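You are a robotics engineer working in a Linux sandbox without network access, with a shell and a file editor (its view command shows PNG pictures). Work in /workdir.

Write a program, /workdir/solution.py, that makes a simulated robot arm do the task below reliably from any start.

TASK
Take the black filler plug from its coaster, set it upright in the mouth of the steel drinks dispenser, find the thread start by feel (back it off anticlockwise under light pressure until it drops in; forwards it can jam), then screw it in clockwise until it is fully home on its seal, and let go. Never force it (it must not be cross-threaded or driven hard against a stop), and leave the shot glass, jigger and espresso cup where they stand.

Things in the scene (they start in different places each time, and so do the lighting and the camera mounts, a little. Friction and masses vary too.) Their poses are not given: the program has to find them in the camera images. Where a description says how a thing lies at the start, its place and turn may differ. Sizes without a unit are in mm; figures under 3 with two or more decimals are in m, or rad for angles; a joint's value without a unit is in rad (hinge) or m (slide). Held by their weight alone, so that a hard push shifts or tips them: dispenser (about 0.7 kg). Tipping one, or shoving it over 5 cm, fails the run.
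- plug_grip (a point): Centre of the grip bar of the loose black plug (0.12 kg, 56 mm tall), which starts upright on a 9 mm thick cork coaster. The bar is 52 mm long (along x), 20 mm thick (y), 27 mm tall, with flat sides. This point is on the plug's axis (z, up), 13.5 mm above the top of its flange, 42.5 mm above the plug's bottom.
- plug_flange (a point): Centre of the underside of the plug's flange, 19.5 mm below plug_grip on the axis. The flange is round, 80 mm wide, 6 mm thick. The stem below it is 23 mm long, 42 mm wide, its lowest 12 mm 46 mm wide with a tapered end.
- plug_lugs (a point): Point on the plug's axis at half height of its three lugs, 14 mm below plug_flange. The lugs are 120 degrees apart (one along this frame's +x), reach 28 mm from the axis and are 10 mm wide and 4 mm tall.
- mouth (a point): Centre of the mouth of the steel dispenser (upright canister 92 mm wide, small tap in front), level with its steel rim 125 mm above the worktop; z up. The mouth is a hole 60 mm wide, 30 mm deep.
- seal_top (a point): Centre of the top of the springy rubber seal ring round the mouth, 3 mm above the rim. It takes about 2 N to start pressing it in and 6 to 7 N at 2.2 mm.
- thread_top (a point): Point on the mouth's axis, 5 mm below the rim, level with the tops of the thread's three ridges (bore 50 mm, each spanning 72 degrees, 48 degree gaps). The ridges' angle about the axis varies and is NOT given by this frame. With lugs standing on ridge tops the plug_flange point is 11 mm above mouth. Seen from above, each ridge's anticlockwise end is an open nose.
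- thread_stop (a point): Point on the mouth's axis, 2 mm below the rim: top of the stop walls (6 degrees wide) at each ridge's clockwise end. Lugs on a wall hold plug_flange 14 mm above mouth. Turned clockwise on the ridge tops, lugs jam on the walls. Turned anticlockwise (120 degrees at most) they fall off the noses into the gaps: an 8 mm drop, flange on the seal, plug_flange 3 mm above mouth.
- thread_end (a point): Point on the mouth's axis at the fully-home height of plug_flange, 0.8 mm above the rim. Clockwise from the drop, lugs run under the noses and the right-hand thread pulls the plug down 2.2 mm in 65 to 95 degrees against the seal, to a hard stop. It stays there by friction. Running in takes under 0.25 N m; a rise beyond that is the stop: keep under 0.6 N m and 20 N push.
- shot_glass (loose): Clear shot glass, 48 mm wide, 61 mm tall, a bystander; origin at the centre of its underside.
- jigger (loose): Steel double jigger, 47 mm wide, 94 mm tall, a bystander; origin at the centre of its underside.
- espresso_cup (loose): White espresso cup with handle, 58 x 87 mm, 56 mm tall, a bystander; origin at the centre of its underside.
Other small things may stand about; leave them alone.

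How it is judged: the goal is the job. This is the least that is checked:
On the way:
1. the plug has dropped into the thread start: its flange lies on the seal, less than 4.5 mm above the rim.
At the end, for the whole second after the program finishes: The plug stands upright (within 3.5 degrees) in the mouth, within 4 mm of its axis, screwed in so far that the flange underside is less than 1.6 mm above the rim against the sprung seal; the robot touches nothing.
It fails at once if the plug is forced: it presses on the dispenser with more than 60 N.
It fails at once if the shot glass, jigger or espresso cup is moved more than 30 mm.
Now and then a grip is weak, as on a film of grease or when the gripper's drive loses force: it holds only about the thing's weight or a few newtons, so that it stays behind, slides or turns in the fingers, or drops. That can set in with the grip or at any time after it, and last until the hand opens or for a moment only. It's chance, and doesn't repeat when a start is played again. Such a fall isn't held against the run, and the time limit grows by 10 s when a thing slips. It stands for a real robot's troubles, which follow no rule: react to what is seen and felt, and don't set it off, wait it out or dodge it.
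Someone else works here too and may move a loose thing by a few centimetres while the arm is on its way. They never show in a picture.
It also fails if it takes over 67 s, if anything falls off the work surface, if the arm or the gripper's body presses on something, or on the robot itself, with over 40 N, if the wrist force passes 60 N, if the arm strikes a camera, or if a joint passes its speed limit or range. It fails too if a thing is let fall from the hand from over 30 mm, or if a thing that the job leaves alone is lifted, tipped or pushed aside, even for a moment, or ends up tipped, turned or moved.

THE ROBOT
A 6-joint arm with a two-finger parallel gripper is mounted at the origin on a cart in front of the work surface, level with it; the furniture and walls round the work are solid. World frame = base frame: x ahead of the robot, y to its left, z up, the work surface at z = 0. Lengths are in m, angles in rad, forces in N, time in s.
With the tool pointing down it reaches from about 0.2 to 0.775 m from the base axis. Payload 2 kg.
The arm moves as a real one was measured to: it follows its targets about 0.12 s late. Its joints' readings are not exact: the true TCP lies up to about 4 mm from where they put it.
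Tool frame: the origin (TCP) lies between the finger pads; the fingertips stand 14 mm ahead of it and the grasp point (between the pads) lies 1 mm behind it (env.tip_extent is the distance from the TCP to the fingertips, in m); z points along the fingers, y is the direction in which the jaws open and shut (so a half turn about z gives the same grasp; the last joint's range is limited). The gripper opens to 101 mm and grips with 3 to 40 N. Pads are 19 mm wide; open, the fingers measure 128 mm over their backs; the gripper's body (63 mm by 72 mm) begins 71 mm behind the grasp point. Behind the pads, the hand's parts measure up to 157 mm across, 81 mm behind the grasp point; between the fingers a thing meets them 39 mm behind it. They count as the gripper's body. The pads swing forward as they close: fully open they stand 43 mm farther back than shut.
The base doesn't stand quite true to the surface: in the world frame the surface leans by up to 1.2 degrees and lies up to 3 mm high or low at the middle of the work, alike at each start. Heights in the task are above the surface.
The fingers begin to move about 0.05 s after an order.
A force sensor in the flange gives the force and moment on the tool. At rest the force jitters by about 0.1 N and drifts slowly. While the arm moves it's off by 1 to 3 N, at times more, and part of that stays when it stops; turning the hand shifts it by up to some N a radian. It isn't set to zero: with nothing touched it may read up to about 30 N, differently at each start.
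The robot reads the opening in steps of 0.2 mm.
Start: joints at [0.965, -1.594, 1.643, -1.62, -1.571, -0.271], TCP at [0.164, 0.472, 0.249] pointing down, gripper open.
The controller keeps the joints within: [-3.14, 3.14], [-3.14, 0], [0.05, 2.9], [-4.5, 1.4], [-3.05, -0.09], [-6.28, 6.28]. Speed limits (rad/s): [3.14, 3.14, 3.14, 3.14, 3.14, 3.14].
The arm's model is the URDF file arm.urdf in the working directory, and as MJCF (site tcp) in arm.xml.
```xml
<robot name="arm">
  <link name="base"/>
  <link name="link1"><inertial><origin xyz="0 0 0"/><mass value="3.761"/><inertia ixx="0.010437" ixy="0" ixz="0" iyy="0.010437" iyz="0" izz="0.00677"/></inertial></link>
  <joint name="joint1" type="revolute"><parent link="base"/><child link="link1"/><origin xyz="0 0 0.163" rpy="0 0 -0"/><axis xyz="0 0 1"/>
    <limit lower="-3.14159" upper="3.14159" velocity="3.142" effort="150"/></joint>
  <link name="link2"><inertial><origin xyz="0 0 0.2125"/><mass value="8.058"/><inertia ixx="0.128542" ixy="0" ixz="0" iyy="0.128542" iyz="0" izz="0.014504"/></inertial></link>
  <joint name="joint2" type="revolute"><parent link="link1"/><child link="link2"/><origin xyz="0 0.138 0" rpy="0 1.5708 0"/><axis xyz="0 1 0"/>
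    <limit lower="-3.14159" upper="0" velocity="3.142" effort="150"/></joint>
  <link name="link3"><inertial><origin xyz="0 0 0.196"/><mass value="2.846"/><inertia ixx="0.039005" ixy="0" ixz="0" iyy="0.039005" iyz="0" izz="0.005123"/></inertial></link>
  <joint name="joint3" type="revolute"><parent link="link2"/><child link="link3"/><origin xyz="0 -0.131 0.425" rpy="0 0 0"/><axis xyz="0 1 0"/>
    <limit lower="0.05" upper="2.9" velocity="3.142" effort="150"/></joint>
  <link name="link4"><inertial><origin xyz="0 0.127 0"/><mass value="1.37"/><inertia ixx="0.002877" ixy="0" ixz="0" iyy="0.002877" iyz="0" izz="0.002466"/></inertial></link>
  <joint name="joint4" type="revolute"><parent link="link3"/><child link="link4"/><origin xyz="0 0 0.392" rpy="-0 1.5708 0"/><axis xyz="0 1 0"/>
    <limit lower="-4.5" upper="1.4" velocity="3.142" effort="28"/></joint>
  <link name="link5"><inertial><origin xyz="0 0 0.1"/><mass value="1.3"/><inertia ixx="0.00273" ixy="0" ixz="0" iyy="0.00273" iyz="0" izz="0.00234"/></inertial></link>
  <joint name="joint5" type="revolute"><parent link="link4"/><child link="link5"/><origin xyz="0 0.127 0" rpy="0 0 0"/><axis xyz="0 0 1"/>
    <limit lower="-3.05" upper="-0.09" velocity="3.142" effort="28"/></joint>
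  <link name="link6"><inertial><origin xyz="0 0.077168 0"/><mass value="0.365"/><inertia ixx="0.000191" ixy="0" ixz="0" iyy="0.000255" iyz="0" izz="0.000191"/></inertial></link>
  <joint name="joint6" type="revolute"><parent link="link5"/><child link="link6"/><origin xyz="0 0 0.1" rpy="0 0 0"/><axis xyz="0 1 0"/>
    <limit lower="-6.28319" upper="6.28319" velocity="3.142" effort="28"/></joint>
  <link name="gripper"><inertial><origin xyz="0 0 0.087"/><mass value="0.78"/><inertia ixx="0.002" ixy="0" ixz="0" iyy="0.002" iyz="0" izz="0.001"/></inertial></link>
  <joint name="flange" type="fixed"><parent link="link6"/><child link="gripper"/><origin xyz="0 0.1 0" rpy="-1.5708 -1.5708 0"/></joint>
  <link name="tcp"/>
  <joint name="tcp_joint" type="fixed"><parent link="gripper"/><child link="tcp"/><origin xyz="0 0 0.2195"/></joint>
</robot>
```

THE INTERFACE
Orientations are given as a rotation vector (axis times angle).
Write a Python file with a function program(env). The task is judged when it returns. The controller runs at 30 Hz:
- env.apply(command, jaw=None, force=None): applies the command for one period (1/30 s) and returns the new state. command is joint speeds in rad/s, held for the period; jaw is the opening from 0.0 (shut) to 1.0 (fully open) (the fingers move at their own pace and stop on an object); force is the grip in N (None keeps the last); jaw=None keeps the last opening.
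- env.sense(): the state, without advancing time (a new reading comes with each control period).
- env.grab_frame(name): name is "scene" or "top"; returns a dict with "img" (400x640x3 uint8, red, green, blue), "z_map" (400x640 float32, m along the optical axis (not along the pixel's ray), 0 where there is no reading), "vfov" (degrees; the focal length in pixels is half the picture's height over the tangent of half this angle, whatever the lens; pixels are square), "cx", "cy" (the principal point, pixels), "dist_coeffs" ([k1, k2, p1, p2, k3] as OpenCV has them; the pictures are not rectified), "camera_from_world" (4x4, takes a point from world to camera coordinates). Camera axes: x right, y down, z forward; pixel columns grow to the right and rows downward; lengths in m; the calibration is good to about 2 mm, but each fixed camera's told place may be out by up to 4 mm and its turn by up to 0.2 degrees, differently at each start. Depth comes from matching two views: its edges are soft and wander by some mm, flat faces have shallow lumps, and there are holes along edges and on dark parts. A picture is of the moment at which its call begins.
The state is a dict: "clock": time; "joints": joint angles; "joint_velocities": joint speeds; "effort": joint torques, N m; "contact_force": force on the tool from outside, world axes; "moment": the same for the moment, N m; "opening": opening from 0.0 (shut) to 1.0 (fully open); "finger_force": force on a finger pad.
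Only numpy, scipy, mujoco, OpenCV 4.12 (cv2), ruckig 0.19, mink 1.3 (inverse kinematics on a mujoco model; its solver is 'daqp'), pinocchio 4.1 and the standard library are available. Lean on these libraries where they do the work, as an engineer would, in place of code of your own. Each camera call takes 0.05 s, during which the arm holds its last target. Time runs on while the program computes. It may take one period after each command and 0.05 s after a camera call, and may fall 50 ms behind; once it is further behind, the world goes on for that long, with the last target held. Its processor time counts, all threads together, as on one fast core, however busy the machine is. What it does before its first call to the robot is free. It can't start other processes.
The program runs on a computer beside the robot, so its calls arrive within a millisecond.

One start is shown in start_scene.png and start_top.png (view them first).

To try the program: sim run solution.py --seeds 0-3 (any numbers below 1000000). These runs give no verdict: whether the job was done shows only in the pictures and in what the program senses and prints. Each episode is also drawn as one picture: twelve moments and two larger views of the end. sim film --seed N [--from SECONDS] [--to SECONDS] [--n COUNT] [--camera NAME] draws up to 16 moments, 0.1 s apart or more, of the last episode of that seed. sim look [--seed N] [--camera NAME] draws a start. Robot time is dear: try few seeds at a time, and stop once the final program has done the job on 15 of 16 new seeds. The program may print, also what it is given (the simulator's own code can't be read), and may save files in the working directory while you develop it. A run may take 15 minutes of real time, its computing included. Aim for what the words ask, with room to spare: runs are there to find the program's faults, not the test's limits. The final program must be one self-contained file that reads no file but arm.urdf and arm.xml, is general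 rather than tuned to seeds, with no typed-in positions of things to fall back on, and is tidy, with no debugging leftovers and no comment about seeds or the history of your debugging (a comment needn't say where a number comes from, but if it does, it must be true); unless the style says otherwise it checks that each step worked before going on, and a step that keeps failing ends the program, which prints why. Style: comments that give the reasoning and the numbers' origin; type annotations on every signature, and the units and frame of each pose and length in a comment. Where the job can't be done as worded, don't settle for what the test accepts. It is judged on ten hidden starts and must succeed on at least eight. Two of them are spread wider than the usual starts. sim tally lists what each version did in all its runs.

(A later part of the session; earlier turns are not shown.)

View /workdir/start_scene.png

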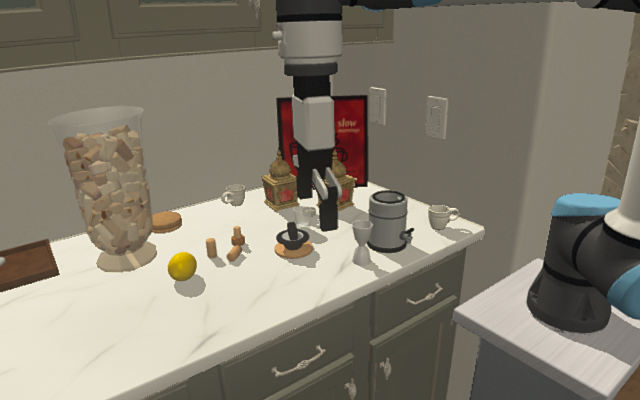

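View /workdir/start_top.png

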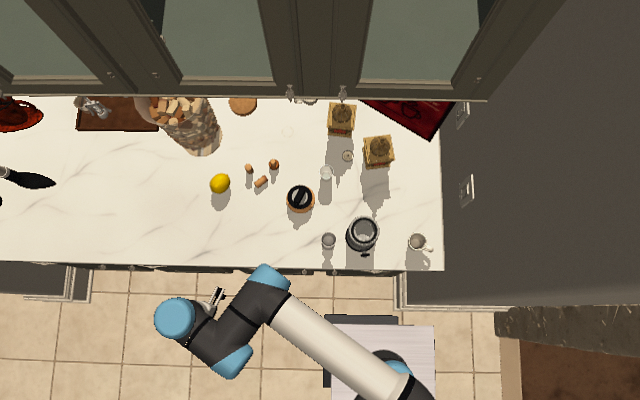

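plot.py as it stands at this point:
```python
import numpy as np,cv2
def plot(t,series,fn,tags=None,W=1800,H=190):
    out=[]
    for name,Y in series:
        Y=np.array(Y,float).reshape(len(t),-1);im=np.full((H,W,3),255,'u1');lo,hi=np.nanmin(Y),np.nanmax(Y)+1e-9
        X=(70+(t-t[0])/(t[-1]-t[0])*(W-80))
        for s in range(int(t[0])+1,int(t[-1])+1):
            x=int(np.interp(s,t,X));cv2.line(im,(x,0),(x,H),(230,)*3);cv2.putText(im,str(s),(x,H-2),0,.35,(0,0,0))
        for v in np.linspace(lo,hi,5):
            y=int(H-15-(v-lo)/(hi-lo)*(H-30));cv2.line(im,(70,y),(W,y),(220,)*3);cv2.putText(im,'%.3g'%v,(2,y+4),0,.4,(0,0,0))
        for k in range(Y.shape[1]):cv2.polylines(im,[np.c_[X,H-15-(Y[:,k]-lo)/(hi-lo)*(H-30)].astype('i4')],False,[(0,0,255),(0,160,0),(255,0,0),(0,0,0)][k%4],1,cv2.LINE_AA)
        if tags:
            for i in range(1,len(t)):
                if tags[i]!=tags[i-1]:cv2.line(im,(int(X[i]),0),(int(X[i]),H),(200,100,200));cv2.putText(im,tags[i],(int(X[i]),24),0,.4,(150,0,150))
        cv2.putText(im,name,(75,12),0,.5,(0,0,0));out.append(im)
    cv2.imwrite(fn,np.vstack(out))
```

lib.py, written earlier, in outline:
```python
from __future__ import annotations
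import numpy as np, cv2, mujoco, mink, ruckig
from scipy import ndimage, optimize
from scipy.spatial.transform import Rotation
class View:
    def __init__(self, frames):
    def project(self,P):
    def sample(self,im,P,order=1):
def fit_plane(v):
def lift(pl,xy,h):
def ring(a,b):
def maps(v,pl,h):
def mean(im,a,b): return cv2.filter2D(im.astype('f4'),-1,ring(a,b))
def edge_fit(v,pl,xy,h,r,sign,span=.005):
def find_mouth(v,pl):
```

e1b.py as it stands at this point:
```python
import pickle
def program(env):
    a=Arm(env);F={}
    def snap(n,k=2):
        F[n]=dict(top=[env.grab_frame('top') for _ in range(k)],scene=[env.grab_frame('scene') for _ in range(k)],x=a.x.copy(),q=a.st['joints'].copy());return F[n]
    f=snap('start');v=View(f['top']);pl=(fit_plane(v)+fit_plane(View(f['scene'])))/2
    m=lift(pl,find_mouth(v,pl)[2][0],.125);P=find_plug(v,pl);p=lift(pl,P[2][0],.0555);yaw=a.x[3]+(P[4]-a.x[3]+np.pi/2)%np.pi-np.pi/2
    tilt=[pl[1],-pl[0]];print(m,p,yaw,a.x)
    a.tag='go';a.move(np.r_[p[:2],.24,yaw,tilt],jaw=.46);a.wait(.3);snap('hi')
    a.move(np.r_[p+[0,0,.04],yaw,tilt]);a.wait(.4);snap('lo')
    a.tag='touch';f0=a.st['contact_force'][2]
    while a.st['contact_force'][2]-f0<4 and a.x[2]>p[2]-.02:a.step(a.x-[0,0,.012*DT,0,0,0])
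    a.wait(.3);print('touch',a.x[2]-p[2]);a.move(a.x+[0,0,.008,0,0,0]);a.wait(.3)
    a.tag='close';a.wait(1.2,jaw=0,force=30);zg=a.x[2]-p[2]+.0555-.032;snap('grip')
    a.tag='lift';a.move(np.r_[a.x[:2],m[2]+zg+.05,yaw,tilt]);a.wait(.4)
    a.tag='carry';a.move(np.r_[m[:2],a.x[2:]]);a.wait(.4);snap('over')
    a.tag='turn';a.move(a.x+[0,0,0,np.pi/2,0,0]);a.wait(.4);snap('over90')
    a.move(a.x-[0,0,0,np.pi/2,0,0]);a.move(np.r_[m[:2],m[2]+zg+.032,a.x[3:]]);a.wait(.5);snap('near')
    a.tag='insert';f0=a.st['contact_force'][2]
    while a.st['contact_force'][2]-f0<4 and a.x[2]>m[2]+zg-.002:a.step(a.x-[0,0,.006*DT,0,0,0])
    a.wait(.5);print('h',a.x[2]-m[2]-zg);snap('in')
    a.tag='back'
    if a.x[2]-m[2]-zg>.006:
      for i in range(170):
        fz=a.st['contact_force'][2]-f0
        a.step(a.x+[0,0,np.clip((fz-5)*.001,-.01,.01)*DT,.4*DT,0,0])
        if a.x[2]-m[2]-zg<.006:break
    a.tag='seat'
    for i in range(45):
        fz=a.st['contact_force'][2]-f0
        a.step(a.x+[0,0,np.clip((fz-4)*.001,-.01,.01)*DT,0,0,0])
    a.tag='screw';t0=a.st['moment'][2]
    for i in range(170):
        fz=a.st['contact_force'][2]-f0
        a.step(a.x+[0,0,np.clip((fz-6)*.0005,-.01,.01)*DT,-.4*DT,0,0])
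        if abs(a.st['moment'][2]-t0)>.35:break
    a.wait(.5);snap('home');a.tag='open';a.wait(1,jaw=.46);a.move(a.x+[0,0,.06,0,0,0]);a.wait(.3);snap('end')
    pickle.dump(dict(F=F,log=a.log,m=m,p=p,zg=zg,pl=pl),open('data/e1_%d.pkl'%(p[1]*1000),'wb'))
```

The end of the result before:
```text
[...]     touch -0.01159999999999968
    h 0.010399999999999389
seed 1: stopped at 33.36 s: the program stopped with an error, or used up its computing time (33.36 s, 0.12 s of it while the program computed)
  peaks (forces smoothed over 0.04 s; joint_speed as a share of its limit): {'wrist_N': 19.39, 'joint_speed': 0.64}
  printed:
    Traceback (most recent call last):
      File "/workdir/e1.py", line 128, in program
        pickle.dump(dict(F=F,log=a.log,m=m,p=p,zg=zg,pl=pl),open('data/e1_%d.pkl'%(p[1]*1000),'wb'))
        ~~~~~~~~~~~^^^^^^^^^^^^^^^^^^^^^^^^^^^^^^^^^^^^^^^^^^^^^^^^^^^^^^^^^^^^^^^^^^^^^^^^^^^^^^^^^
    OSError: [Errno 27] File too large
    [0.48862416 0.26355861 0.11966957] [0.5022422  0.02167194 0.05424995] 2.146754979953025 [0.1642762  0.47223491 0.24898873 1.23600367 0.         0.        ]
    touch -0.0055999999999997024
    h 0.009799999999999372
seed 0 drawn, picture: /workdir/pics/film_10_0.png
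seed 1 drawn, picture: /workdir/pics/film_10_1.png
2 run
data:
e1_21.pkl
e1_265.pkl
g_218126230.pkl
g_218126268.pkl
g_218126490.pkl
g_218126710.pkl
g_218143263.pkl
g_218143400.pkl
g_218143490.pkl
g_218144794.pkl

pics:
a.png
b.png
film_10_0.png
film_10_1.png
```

```bash
cd /workdir; ls -la data; rm data/e1_*; python - <<'E'
s=open('e1b.py').read()
s=s.replace("    pickle.dump(dict(F=F,log=a.log,m=m,p=p,zg=zg,pl=pl),open('data/e1_%d.pkl'%(p[1]*1000),'wb'))","""    pickle.dump(dict(log=a.log,m=m,p=p,zg=zg,pl=pl),open('data/e1_%d.pkl'%(p[1]*1000),'wb'))
    for n in F:pickle.dump(F[n],open('data/f1_%d_%s.pkl'%(p[1]*1000,n),'wb'))""")
open('e1b.py','w').write(s)
E
cat lib.py armlib.py e1b.py > e1.py; sim run e1.py --seeds 0,1,2,6
```

View /workdir/pics/film_10_0.png

```text
total 243112
drwxr-xr-x 2 agent agent     4096 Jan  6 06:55 .
drwxr-xr-x 4 agent agent     4096 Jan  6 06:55 ..
-rw-r--r-- 1 agent agent 67108864 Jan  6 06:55 e1_21.pkl
-rw-r--r-- 1 agent agent 67108864 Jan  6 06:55 e1_265.pkl
-rw-r--r-- 1 agent agent 14339689 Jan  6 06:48 g_218126230.pkl
-rw-r--r-- 1 agent agent 14339689 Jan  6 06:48 g_218126268.pkl
-rw-r--r-- 1 agent agent 14339689 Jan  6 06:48 g_218126490.pkl
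-rw-r--r-- 1 agent agent 14339689 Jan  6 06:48 g_218126710.pkl
-rw-r--r-- 1 agent agent 14339689 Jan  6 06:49 g_218143263.pkl
-rw-r--r-- 1 agent agent 14339689 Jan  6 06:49 g_218143400.pkl
-rw-r--r-- 1 agent agent 14339689 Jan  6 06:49 g_218143490.pkl
-rw-r--r-- 1 agent agent 14339689 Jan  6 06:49 g_218144794.pkl
seed 0: ran (34.91 s, 0.21 s of it while the program computed)
  peaks (forces smoothed over 0.04 s; joint_speed as a share of its limit): {'wrist_N': 22.1, 'joint_speed': 0.57}
  printed:
    [0.52590177 0.00823568 0.12972745] [0.48504543 0.26515962 0.05575289] 1.7802358370342164 [0.16427955 0.4722296  0.24898283 1.23600367 0.         0.        ]
    touch -0.01159999999999968
    h 0.010399999999999389
seed 1: ran (34.59 s, 0.09 s of it while the program computed)
  peaks (forces smoothed over 0.04 s; joint_speed as a share of its limit): {'wrist_N': 19.39, 'joint_speed': 0.64}
  printed:
    [0.48862416 0.26355861 0.11966957] [0.5022422  0.02167194 0.05424995] 2.146754979953025 [0.1642762  0.47223491 0.24898873 1.23600367 0.         0.        ]
    touch -0.0055999999999997024
    h 0.009799999999999372
seed 2: ran (36.66 s, 0.09 s of it while the program computed)
  peaks (forces smoothed over 0.04 s; joint_speed as a share of its limit): {'wrist_N': 16.46, 'joint_speed': 0.57}; upsets: ['dispenser was moved 19 mm at 12.3 s']
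  printed:
    [0.57191246 0.09125934 0.12549992] [0.42809809 0.43193587 0.0501602 ] 1.2740903539558603 [0.1642762  0.47223491 0.24898873 1.23600367 0.         0.        ]
    touch -0.008799999999999683
    h 0.02439999999999979
seed 6: ran (36.47 s, 0.17 s of it while the program computed)
  peaks (forces smoothed over 0.04 s; joint_speed as a share of its limit): {'wrist_N': 18.19, 'joint_speed': 0.74}
  printed:
    [0.49873748 0.06816219 0.13032882] [0.48452728 0.31129455 0.05582273] 2.4783675378319474 [0.16428501 0.47223076 0.24898873 1.23599167 0.         0.        ]
    touch -0.012399999999999703
    h 0.009599999999999366
seed 0 drawn, picture: /workdir/pics/film_14_0.png
seed 1 drawn, picture: /workdir/pics/film_14_1.png
seed 2 drawn, picture: /workdir/pics/film_14_2.png
seed 6 drawn, picture: /workdir/pics/film_14_6.png
4 run
```

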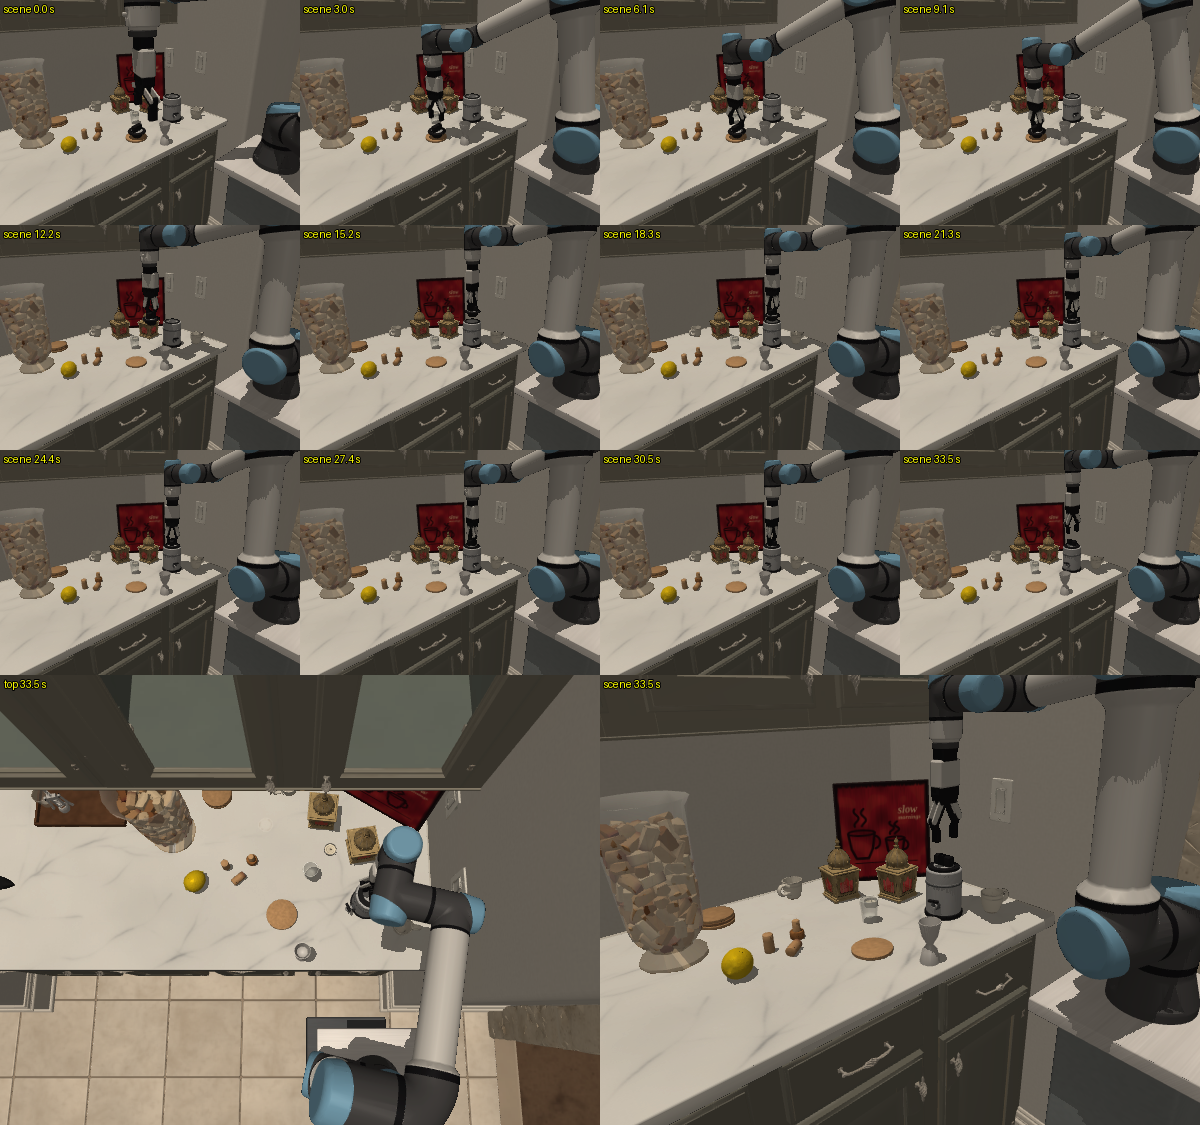

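```bash
cd /workdir; cat > p1.py <<'E'
import pickle,sys,numpy as np
from plot import plot
d=pickle.load(open(sys.argv[1],'rb'));L=d['log'];t0=float(sys.argv[3]) if len(sys.argv)>3 else 0;t1=float(sys.argv[4]) if len(sys.argv)>4 else 99
L=[l for l in L if t0<=l['clock']<=t1]
g=lambda k:np.array([l[k] for l in L])
F=g('contact_force');M=g('moment');F=F-F[0];M=M-M[0]
R=g('R');Mt=np.einsum('nji,nj->ni',R,M)
plot(g('clock'),[('h mm cmd/meas',np.clip(np.c_[g('x')[:,2],g('p')[:,2]]-d['m'][2]-d['zg'],-.005,.03)*1e3),('yaw',np.degrees(g('x')[:,3])),('Fxy',F[:,:2]),('Fz',F[:,2]),('Mxy',M[:,:2]),('Mz, -tau6',np.c_[M[:,2],g('effort')[:,5]-g('effort')[0,5]]),('open mm',np.clip(g('opening')*101,0,30)),('ff',g('finger_force'))],sys.argv[2],list(g('tag')))
E
ls data; python p1.py data/e1_265.pkl pics/a.png; python p1.py data/e1_21.pkl pics/b.png 17
```

View /workdir/pics/a.png

View /workdir/pics/b.png

```text
e1_21.pkl
e1_265.pkl
e1_311.pkl
e1_431.pkl
f1_21_end.pkl
f1_21_grip.pkl
f1_21_hi.pkl
f1_21_home.pkl
f1_21_in.pkl
f1_21_lo.pkl
f1_21_near.pkl
f1_21_over.pkl
f1_21_over90.pkl
f1_21_start.pkl
f1_265_end.pkl
f1_265_grip.pkl
f1_265_hi.pkl
f1_265_home.pkl
f1_265_in.pkl
f1_265_lo.pkl
f1_265_near.pkl
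f1_265_over.pkl
f1_265_over90.pkl
f1_265_start.pkl
f1_311_end.pkl
f1_311_grip.pkl
f1_311_hi.pkl
f1_311_home.pkl
f1_311_in.pkl
f1_311_lo.pkl
f1_311_near.pkl
f1_311_over.pkl
f1_311_over90.pkl
f1_311_start.pkl
f1_431_end.pkl
f1_431_grip.pkl
f1_431_hi.pkl
f1_431_home.pkl
f1_431_in.pkl
f1_431_lo.pkl
f1_431_near.pkl
f1_431_over.pkl
f1_431_over90.pkl
f1_431_start.pkl
g_218126230.pkl
g_218126268.pkl
g_218126490.pkl
g_218126710.pkl
g_218143263.pkl
g_218143400.pkl
g_218143490.pkl
g_218144794.pkl
```

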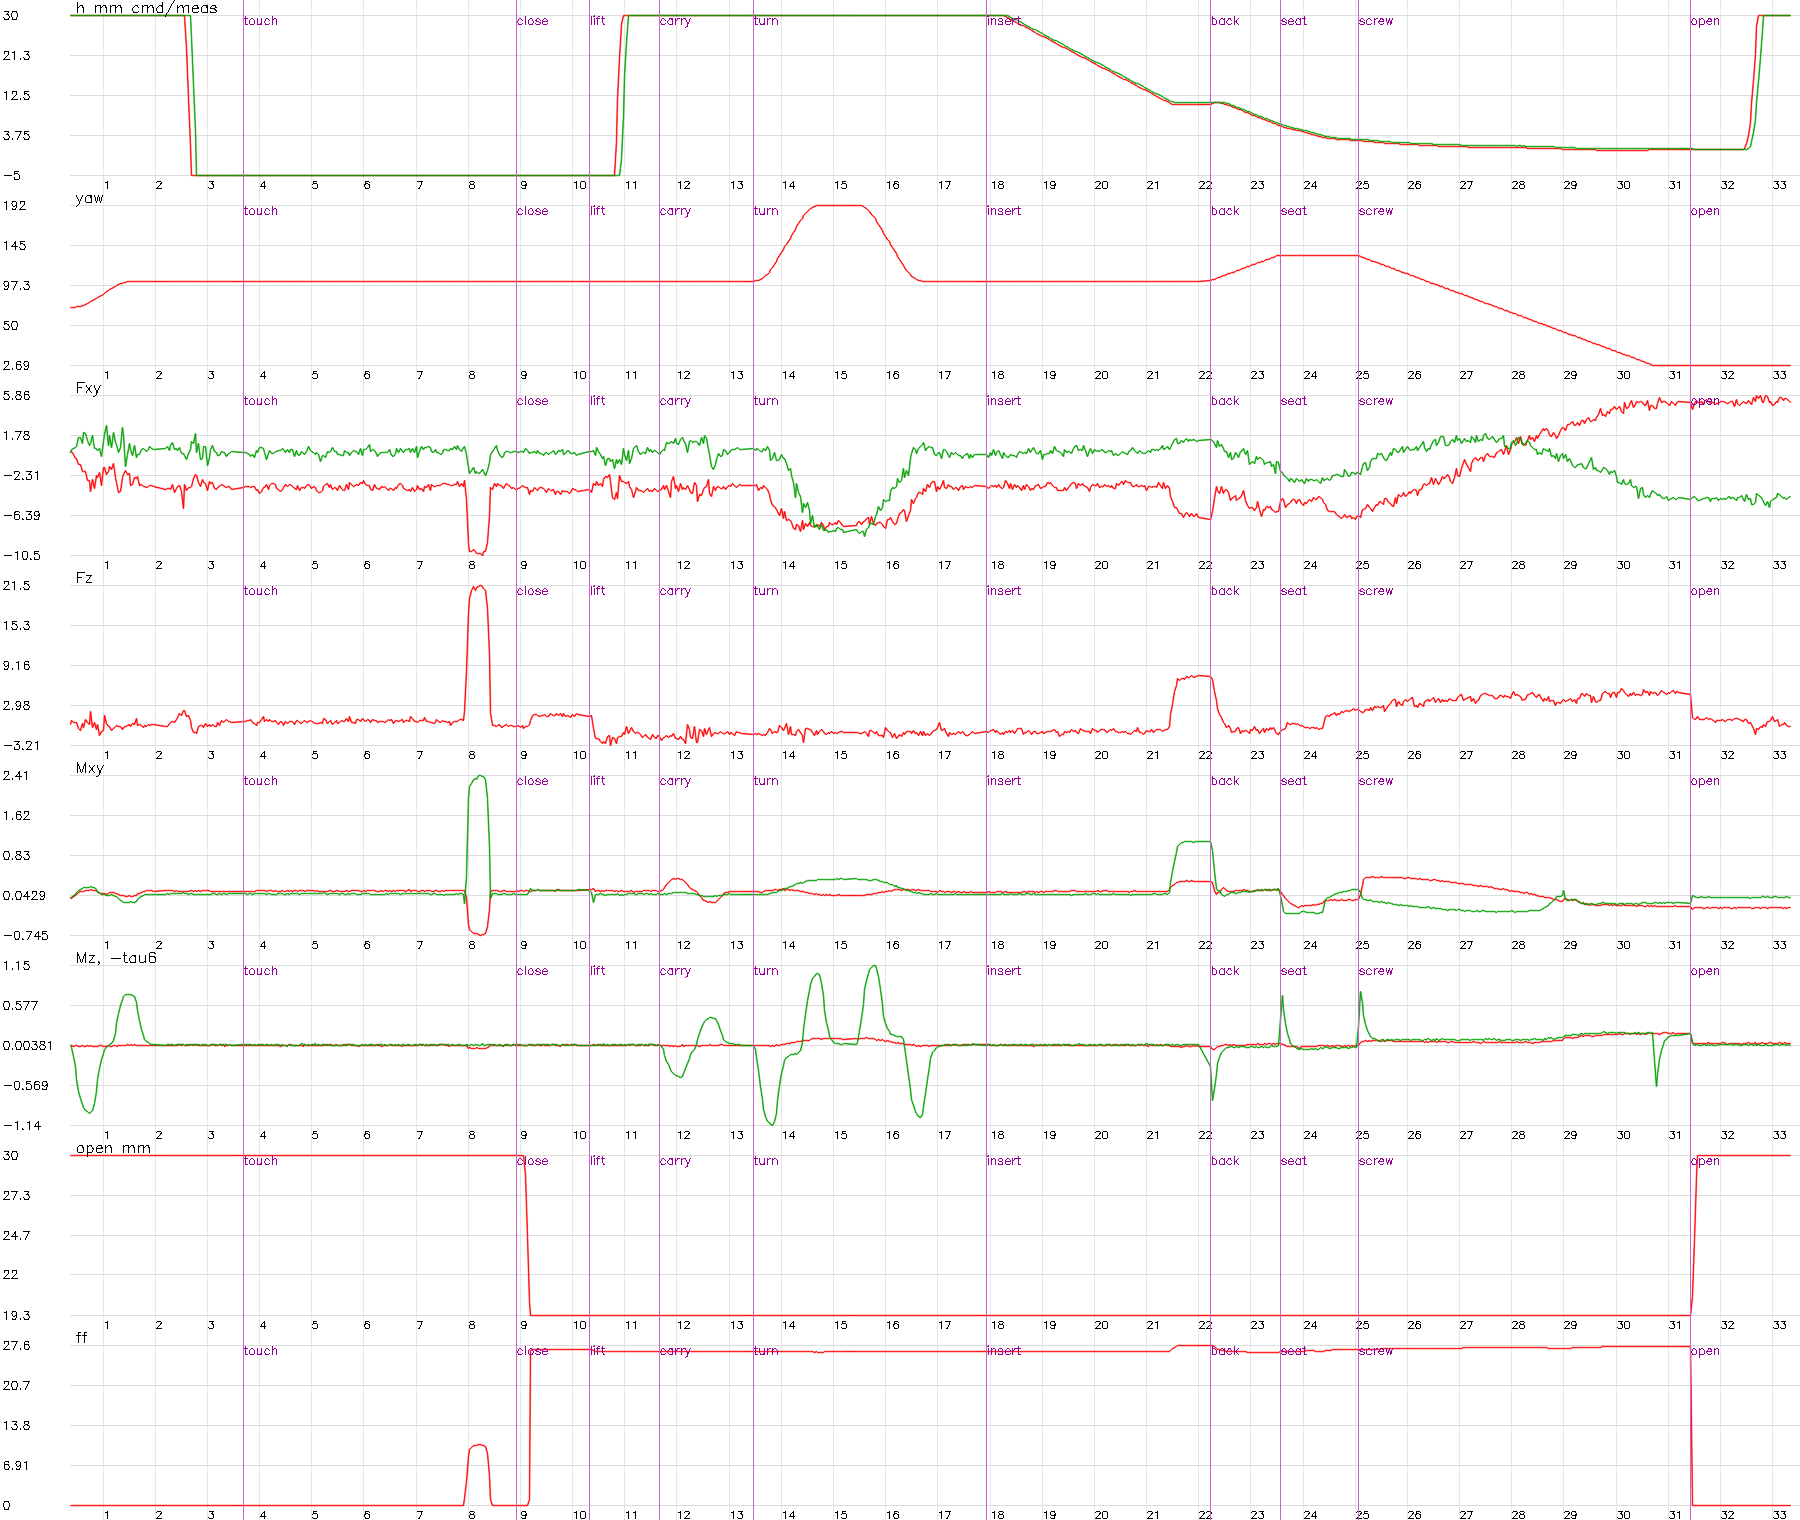

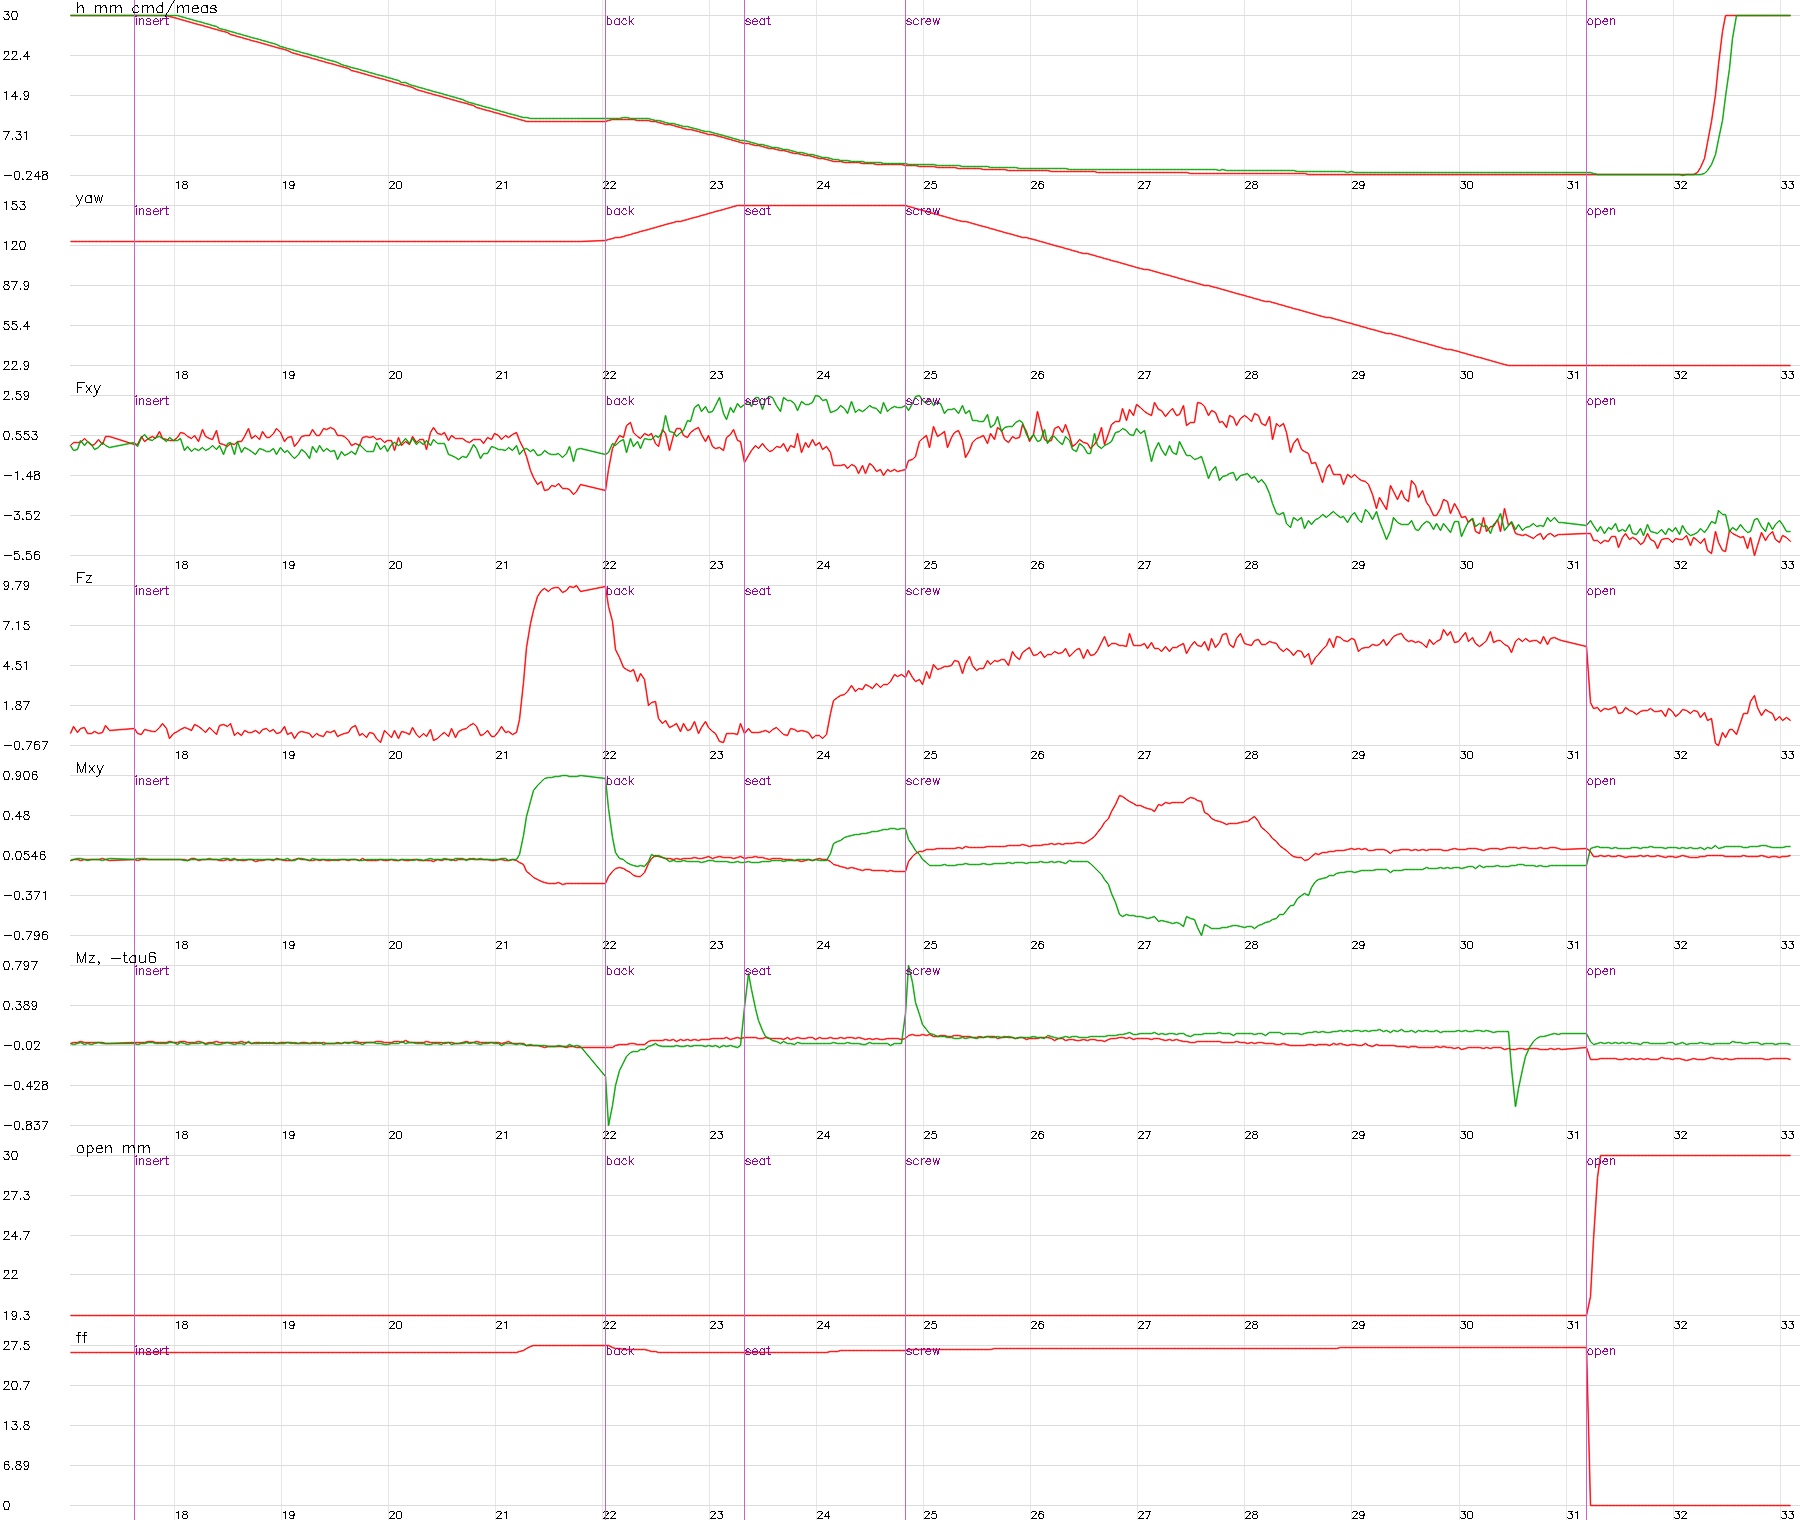

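```bash
cd /workdir; cat > p2.py <<'E'
import pickle,sys,numpy as np,mujoco
from plot import plot
d=pickle.load(open(sys.argv[1],'rb'));L=d['log'];t0=float(sys.argv[3]);L=[l for l in L if t0<=l['clock']]
g=lambda k:np.array([l[k] for l in L])
m=mujoco.MjModel.from_xml_path('arm.xml');dd=mujoco.MjData(m);W=[];E=[]
for l in L:
    dd.qpos[:]=l['joints'];mujoco.mj_forward(m,dd);J=np.zeros((6,6));mujoco.mj_jacSite(m,dd,J[:3],J[3:],0);e=dd.qfrc_bias-l['effort'];E.append(e);W.append(np.linalg.solve(J.T,e))
W=np.array(W);E=np.array(E);print(E[:10].mean(0),E[:10].std(0));W-=W[:8].mean(0);E-=E[:8].mean(0)
F=g('contact_force');F-=F[:8].mean(0)
plot(g('clock'),[('h',np.clip(np.c_[g('x')[:,2],g('p')[:,2]]-d['m'][2]-d['zg'],-.005,.03)*1e3),('yaw',np.degrees(g('x')[:,3])),('Fxy eff',np.clip(W[:,:2],-4,4)),('Fz',np.clip(np.c_[W[:,2],F[:,2]],-3,12)),('Mxy',np.clip(W[:,3:5],-.4,.4)),('Mz',np.clip(np.c_[W[:,5],g('moment')[:,2]-g('moment')[0,2]],-.3,.3)),('E',np.clip(E[:,:3],-2,2))],sys.argv[2],list(g('tag')))
E
python p2.py data/e1_265.pkl pics/a.png 17.3
cat > v3.py <<'E'
from lib import *
import pickle
rows=[]
for k in (265,21,431,311):
    d=pickle.load(open(f'data/e1_{k}.pkl','rb'));r=[]
    for n,c,P in (('lo','scene',d['p']),('lo','top',d['p']),('over','scene',d['m']+[0,0,.03]),('over90','scene',d['m']+[0,0,.03]),('near','scene',d['m']+[0,0,.03]),('end','scene',d['m'])):
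        v=View(pickle.load(open(f'data/f1_{k}_{n}.pkl','rb'))[c]);u=v.project(P).astype(int)
        r.append(cv2.resize(v.rgb[u[1]-40:u[1]+40,u[0]-32:u[0]+32],None,fx=5,fy=5,interpolation=cv2.INTER_CUBIC))
    rows.append(np.hstack(r))
cv2.imwrite('pics/b.png',np.vstack(rows)[...,::-1])
E
python v3.py
```

View /workdir/pics/a.png

View /workdir/pics/b.png

```text
[-0.53265462  1.08674722  0.91650078  0.128829   -0.03026278  0.00118329] [0.00890242 0.14394222 0.23949647 0.01266645 0.00532774 0.00406501]
[ WARN:0@1.861] global loadsave.cpp:1063 imwrite_ Unsupported depth image for selected encoder is fallbacked to CV_8U.
```

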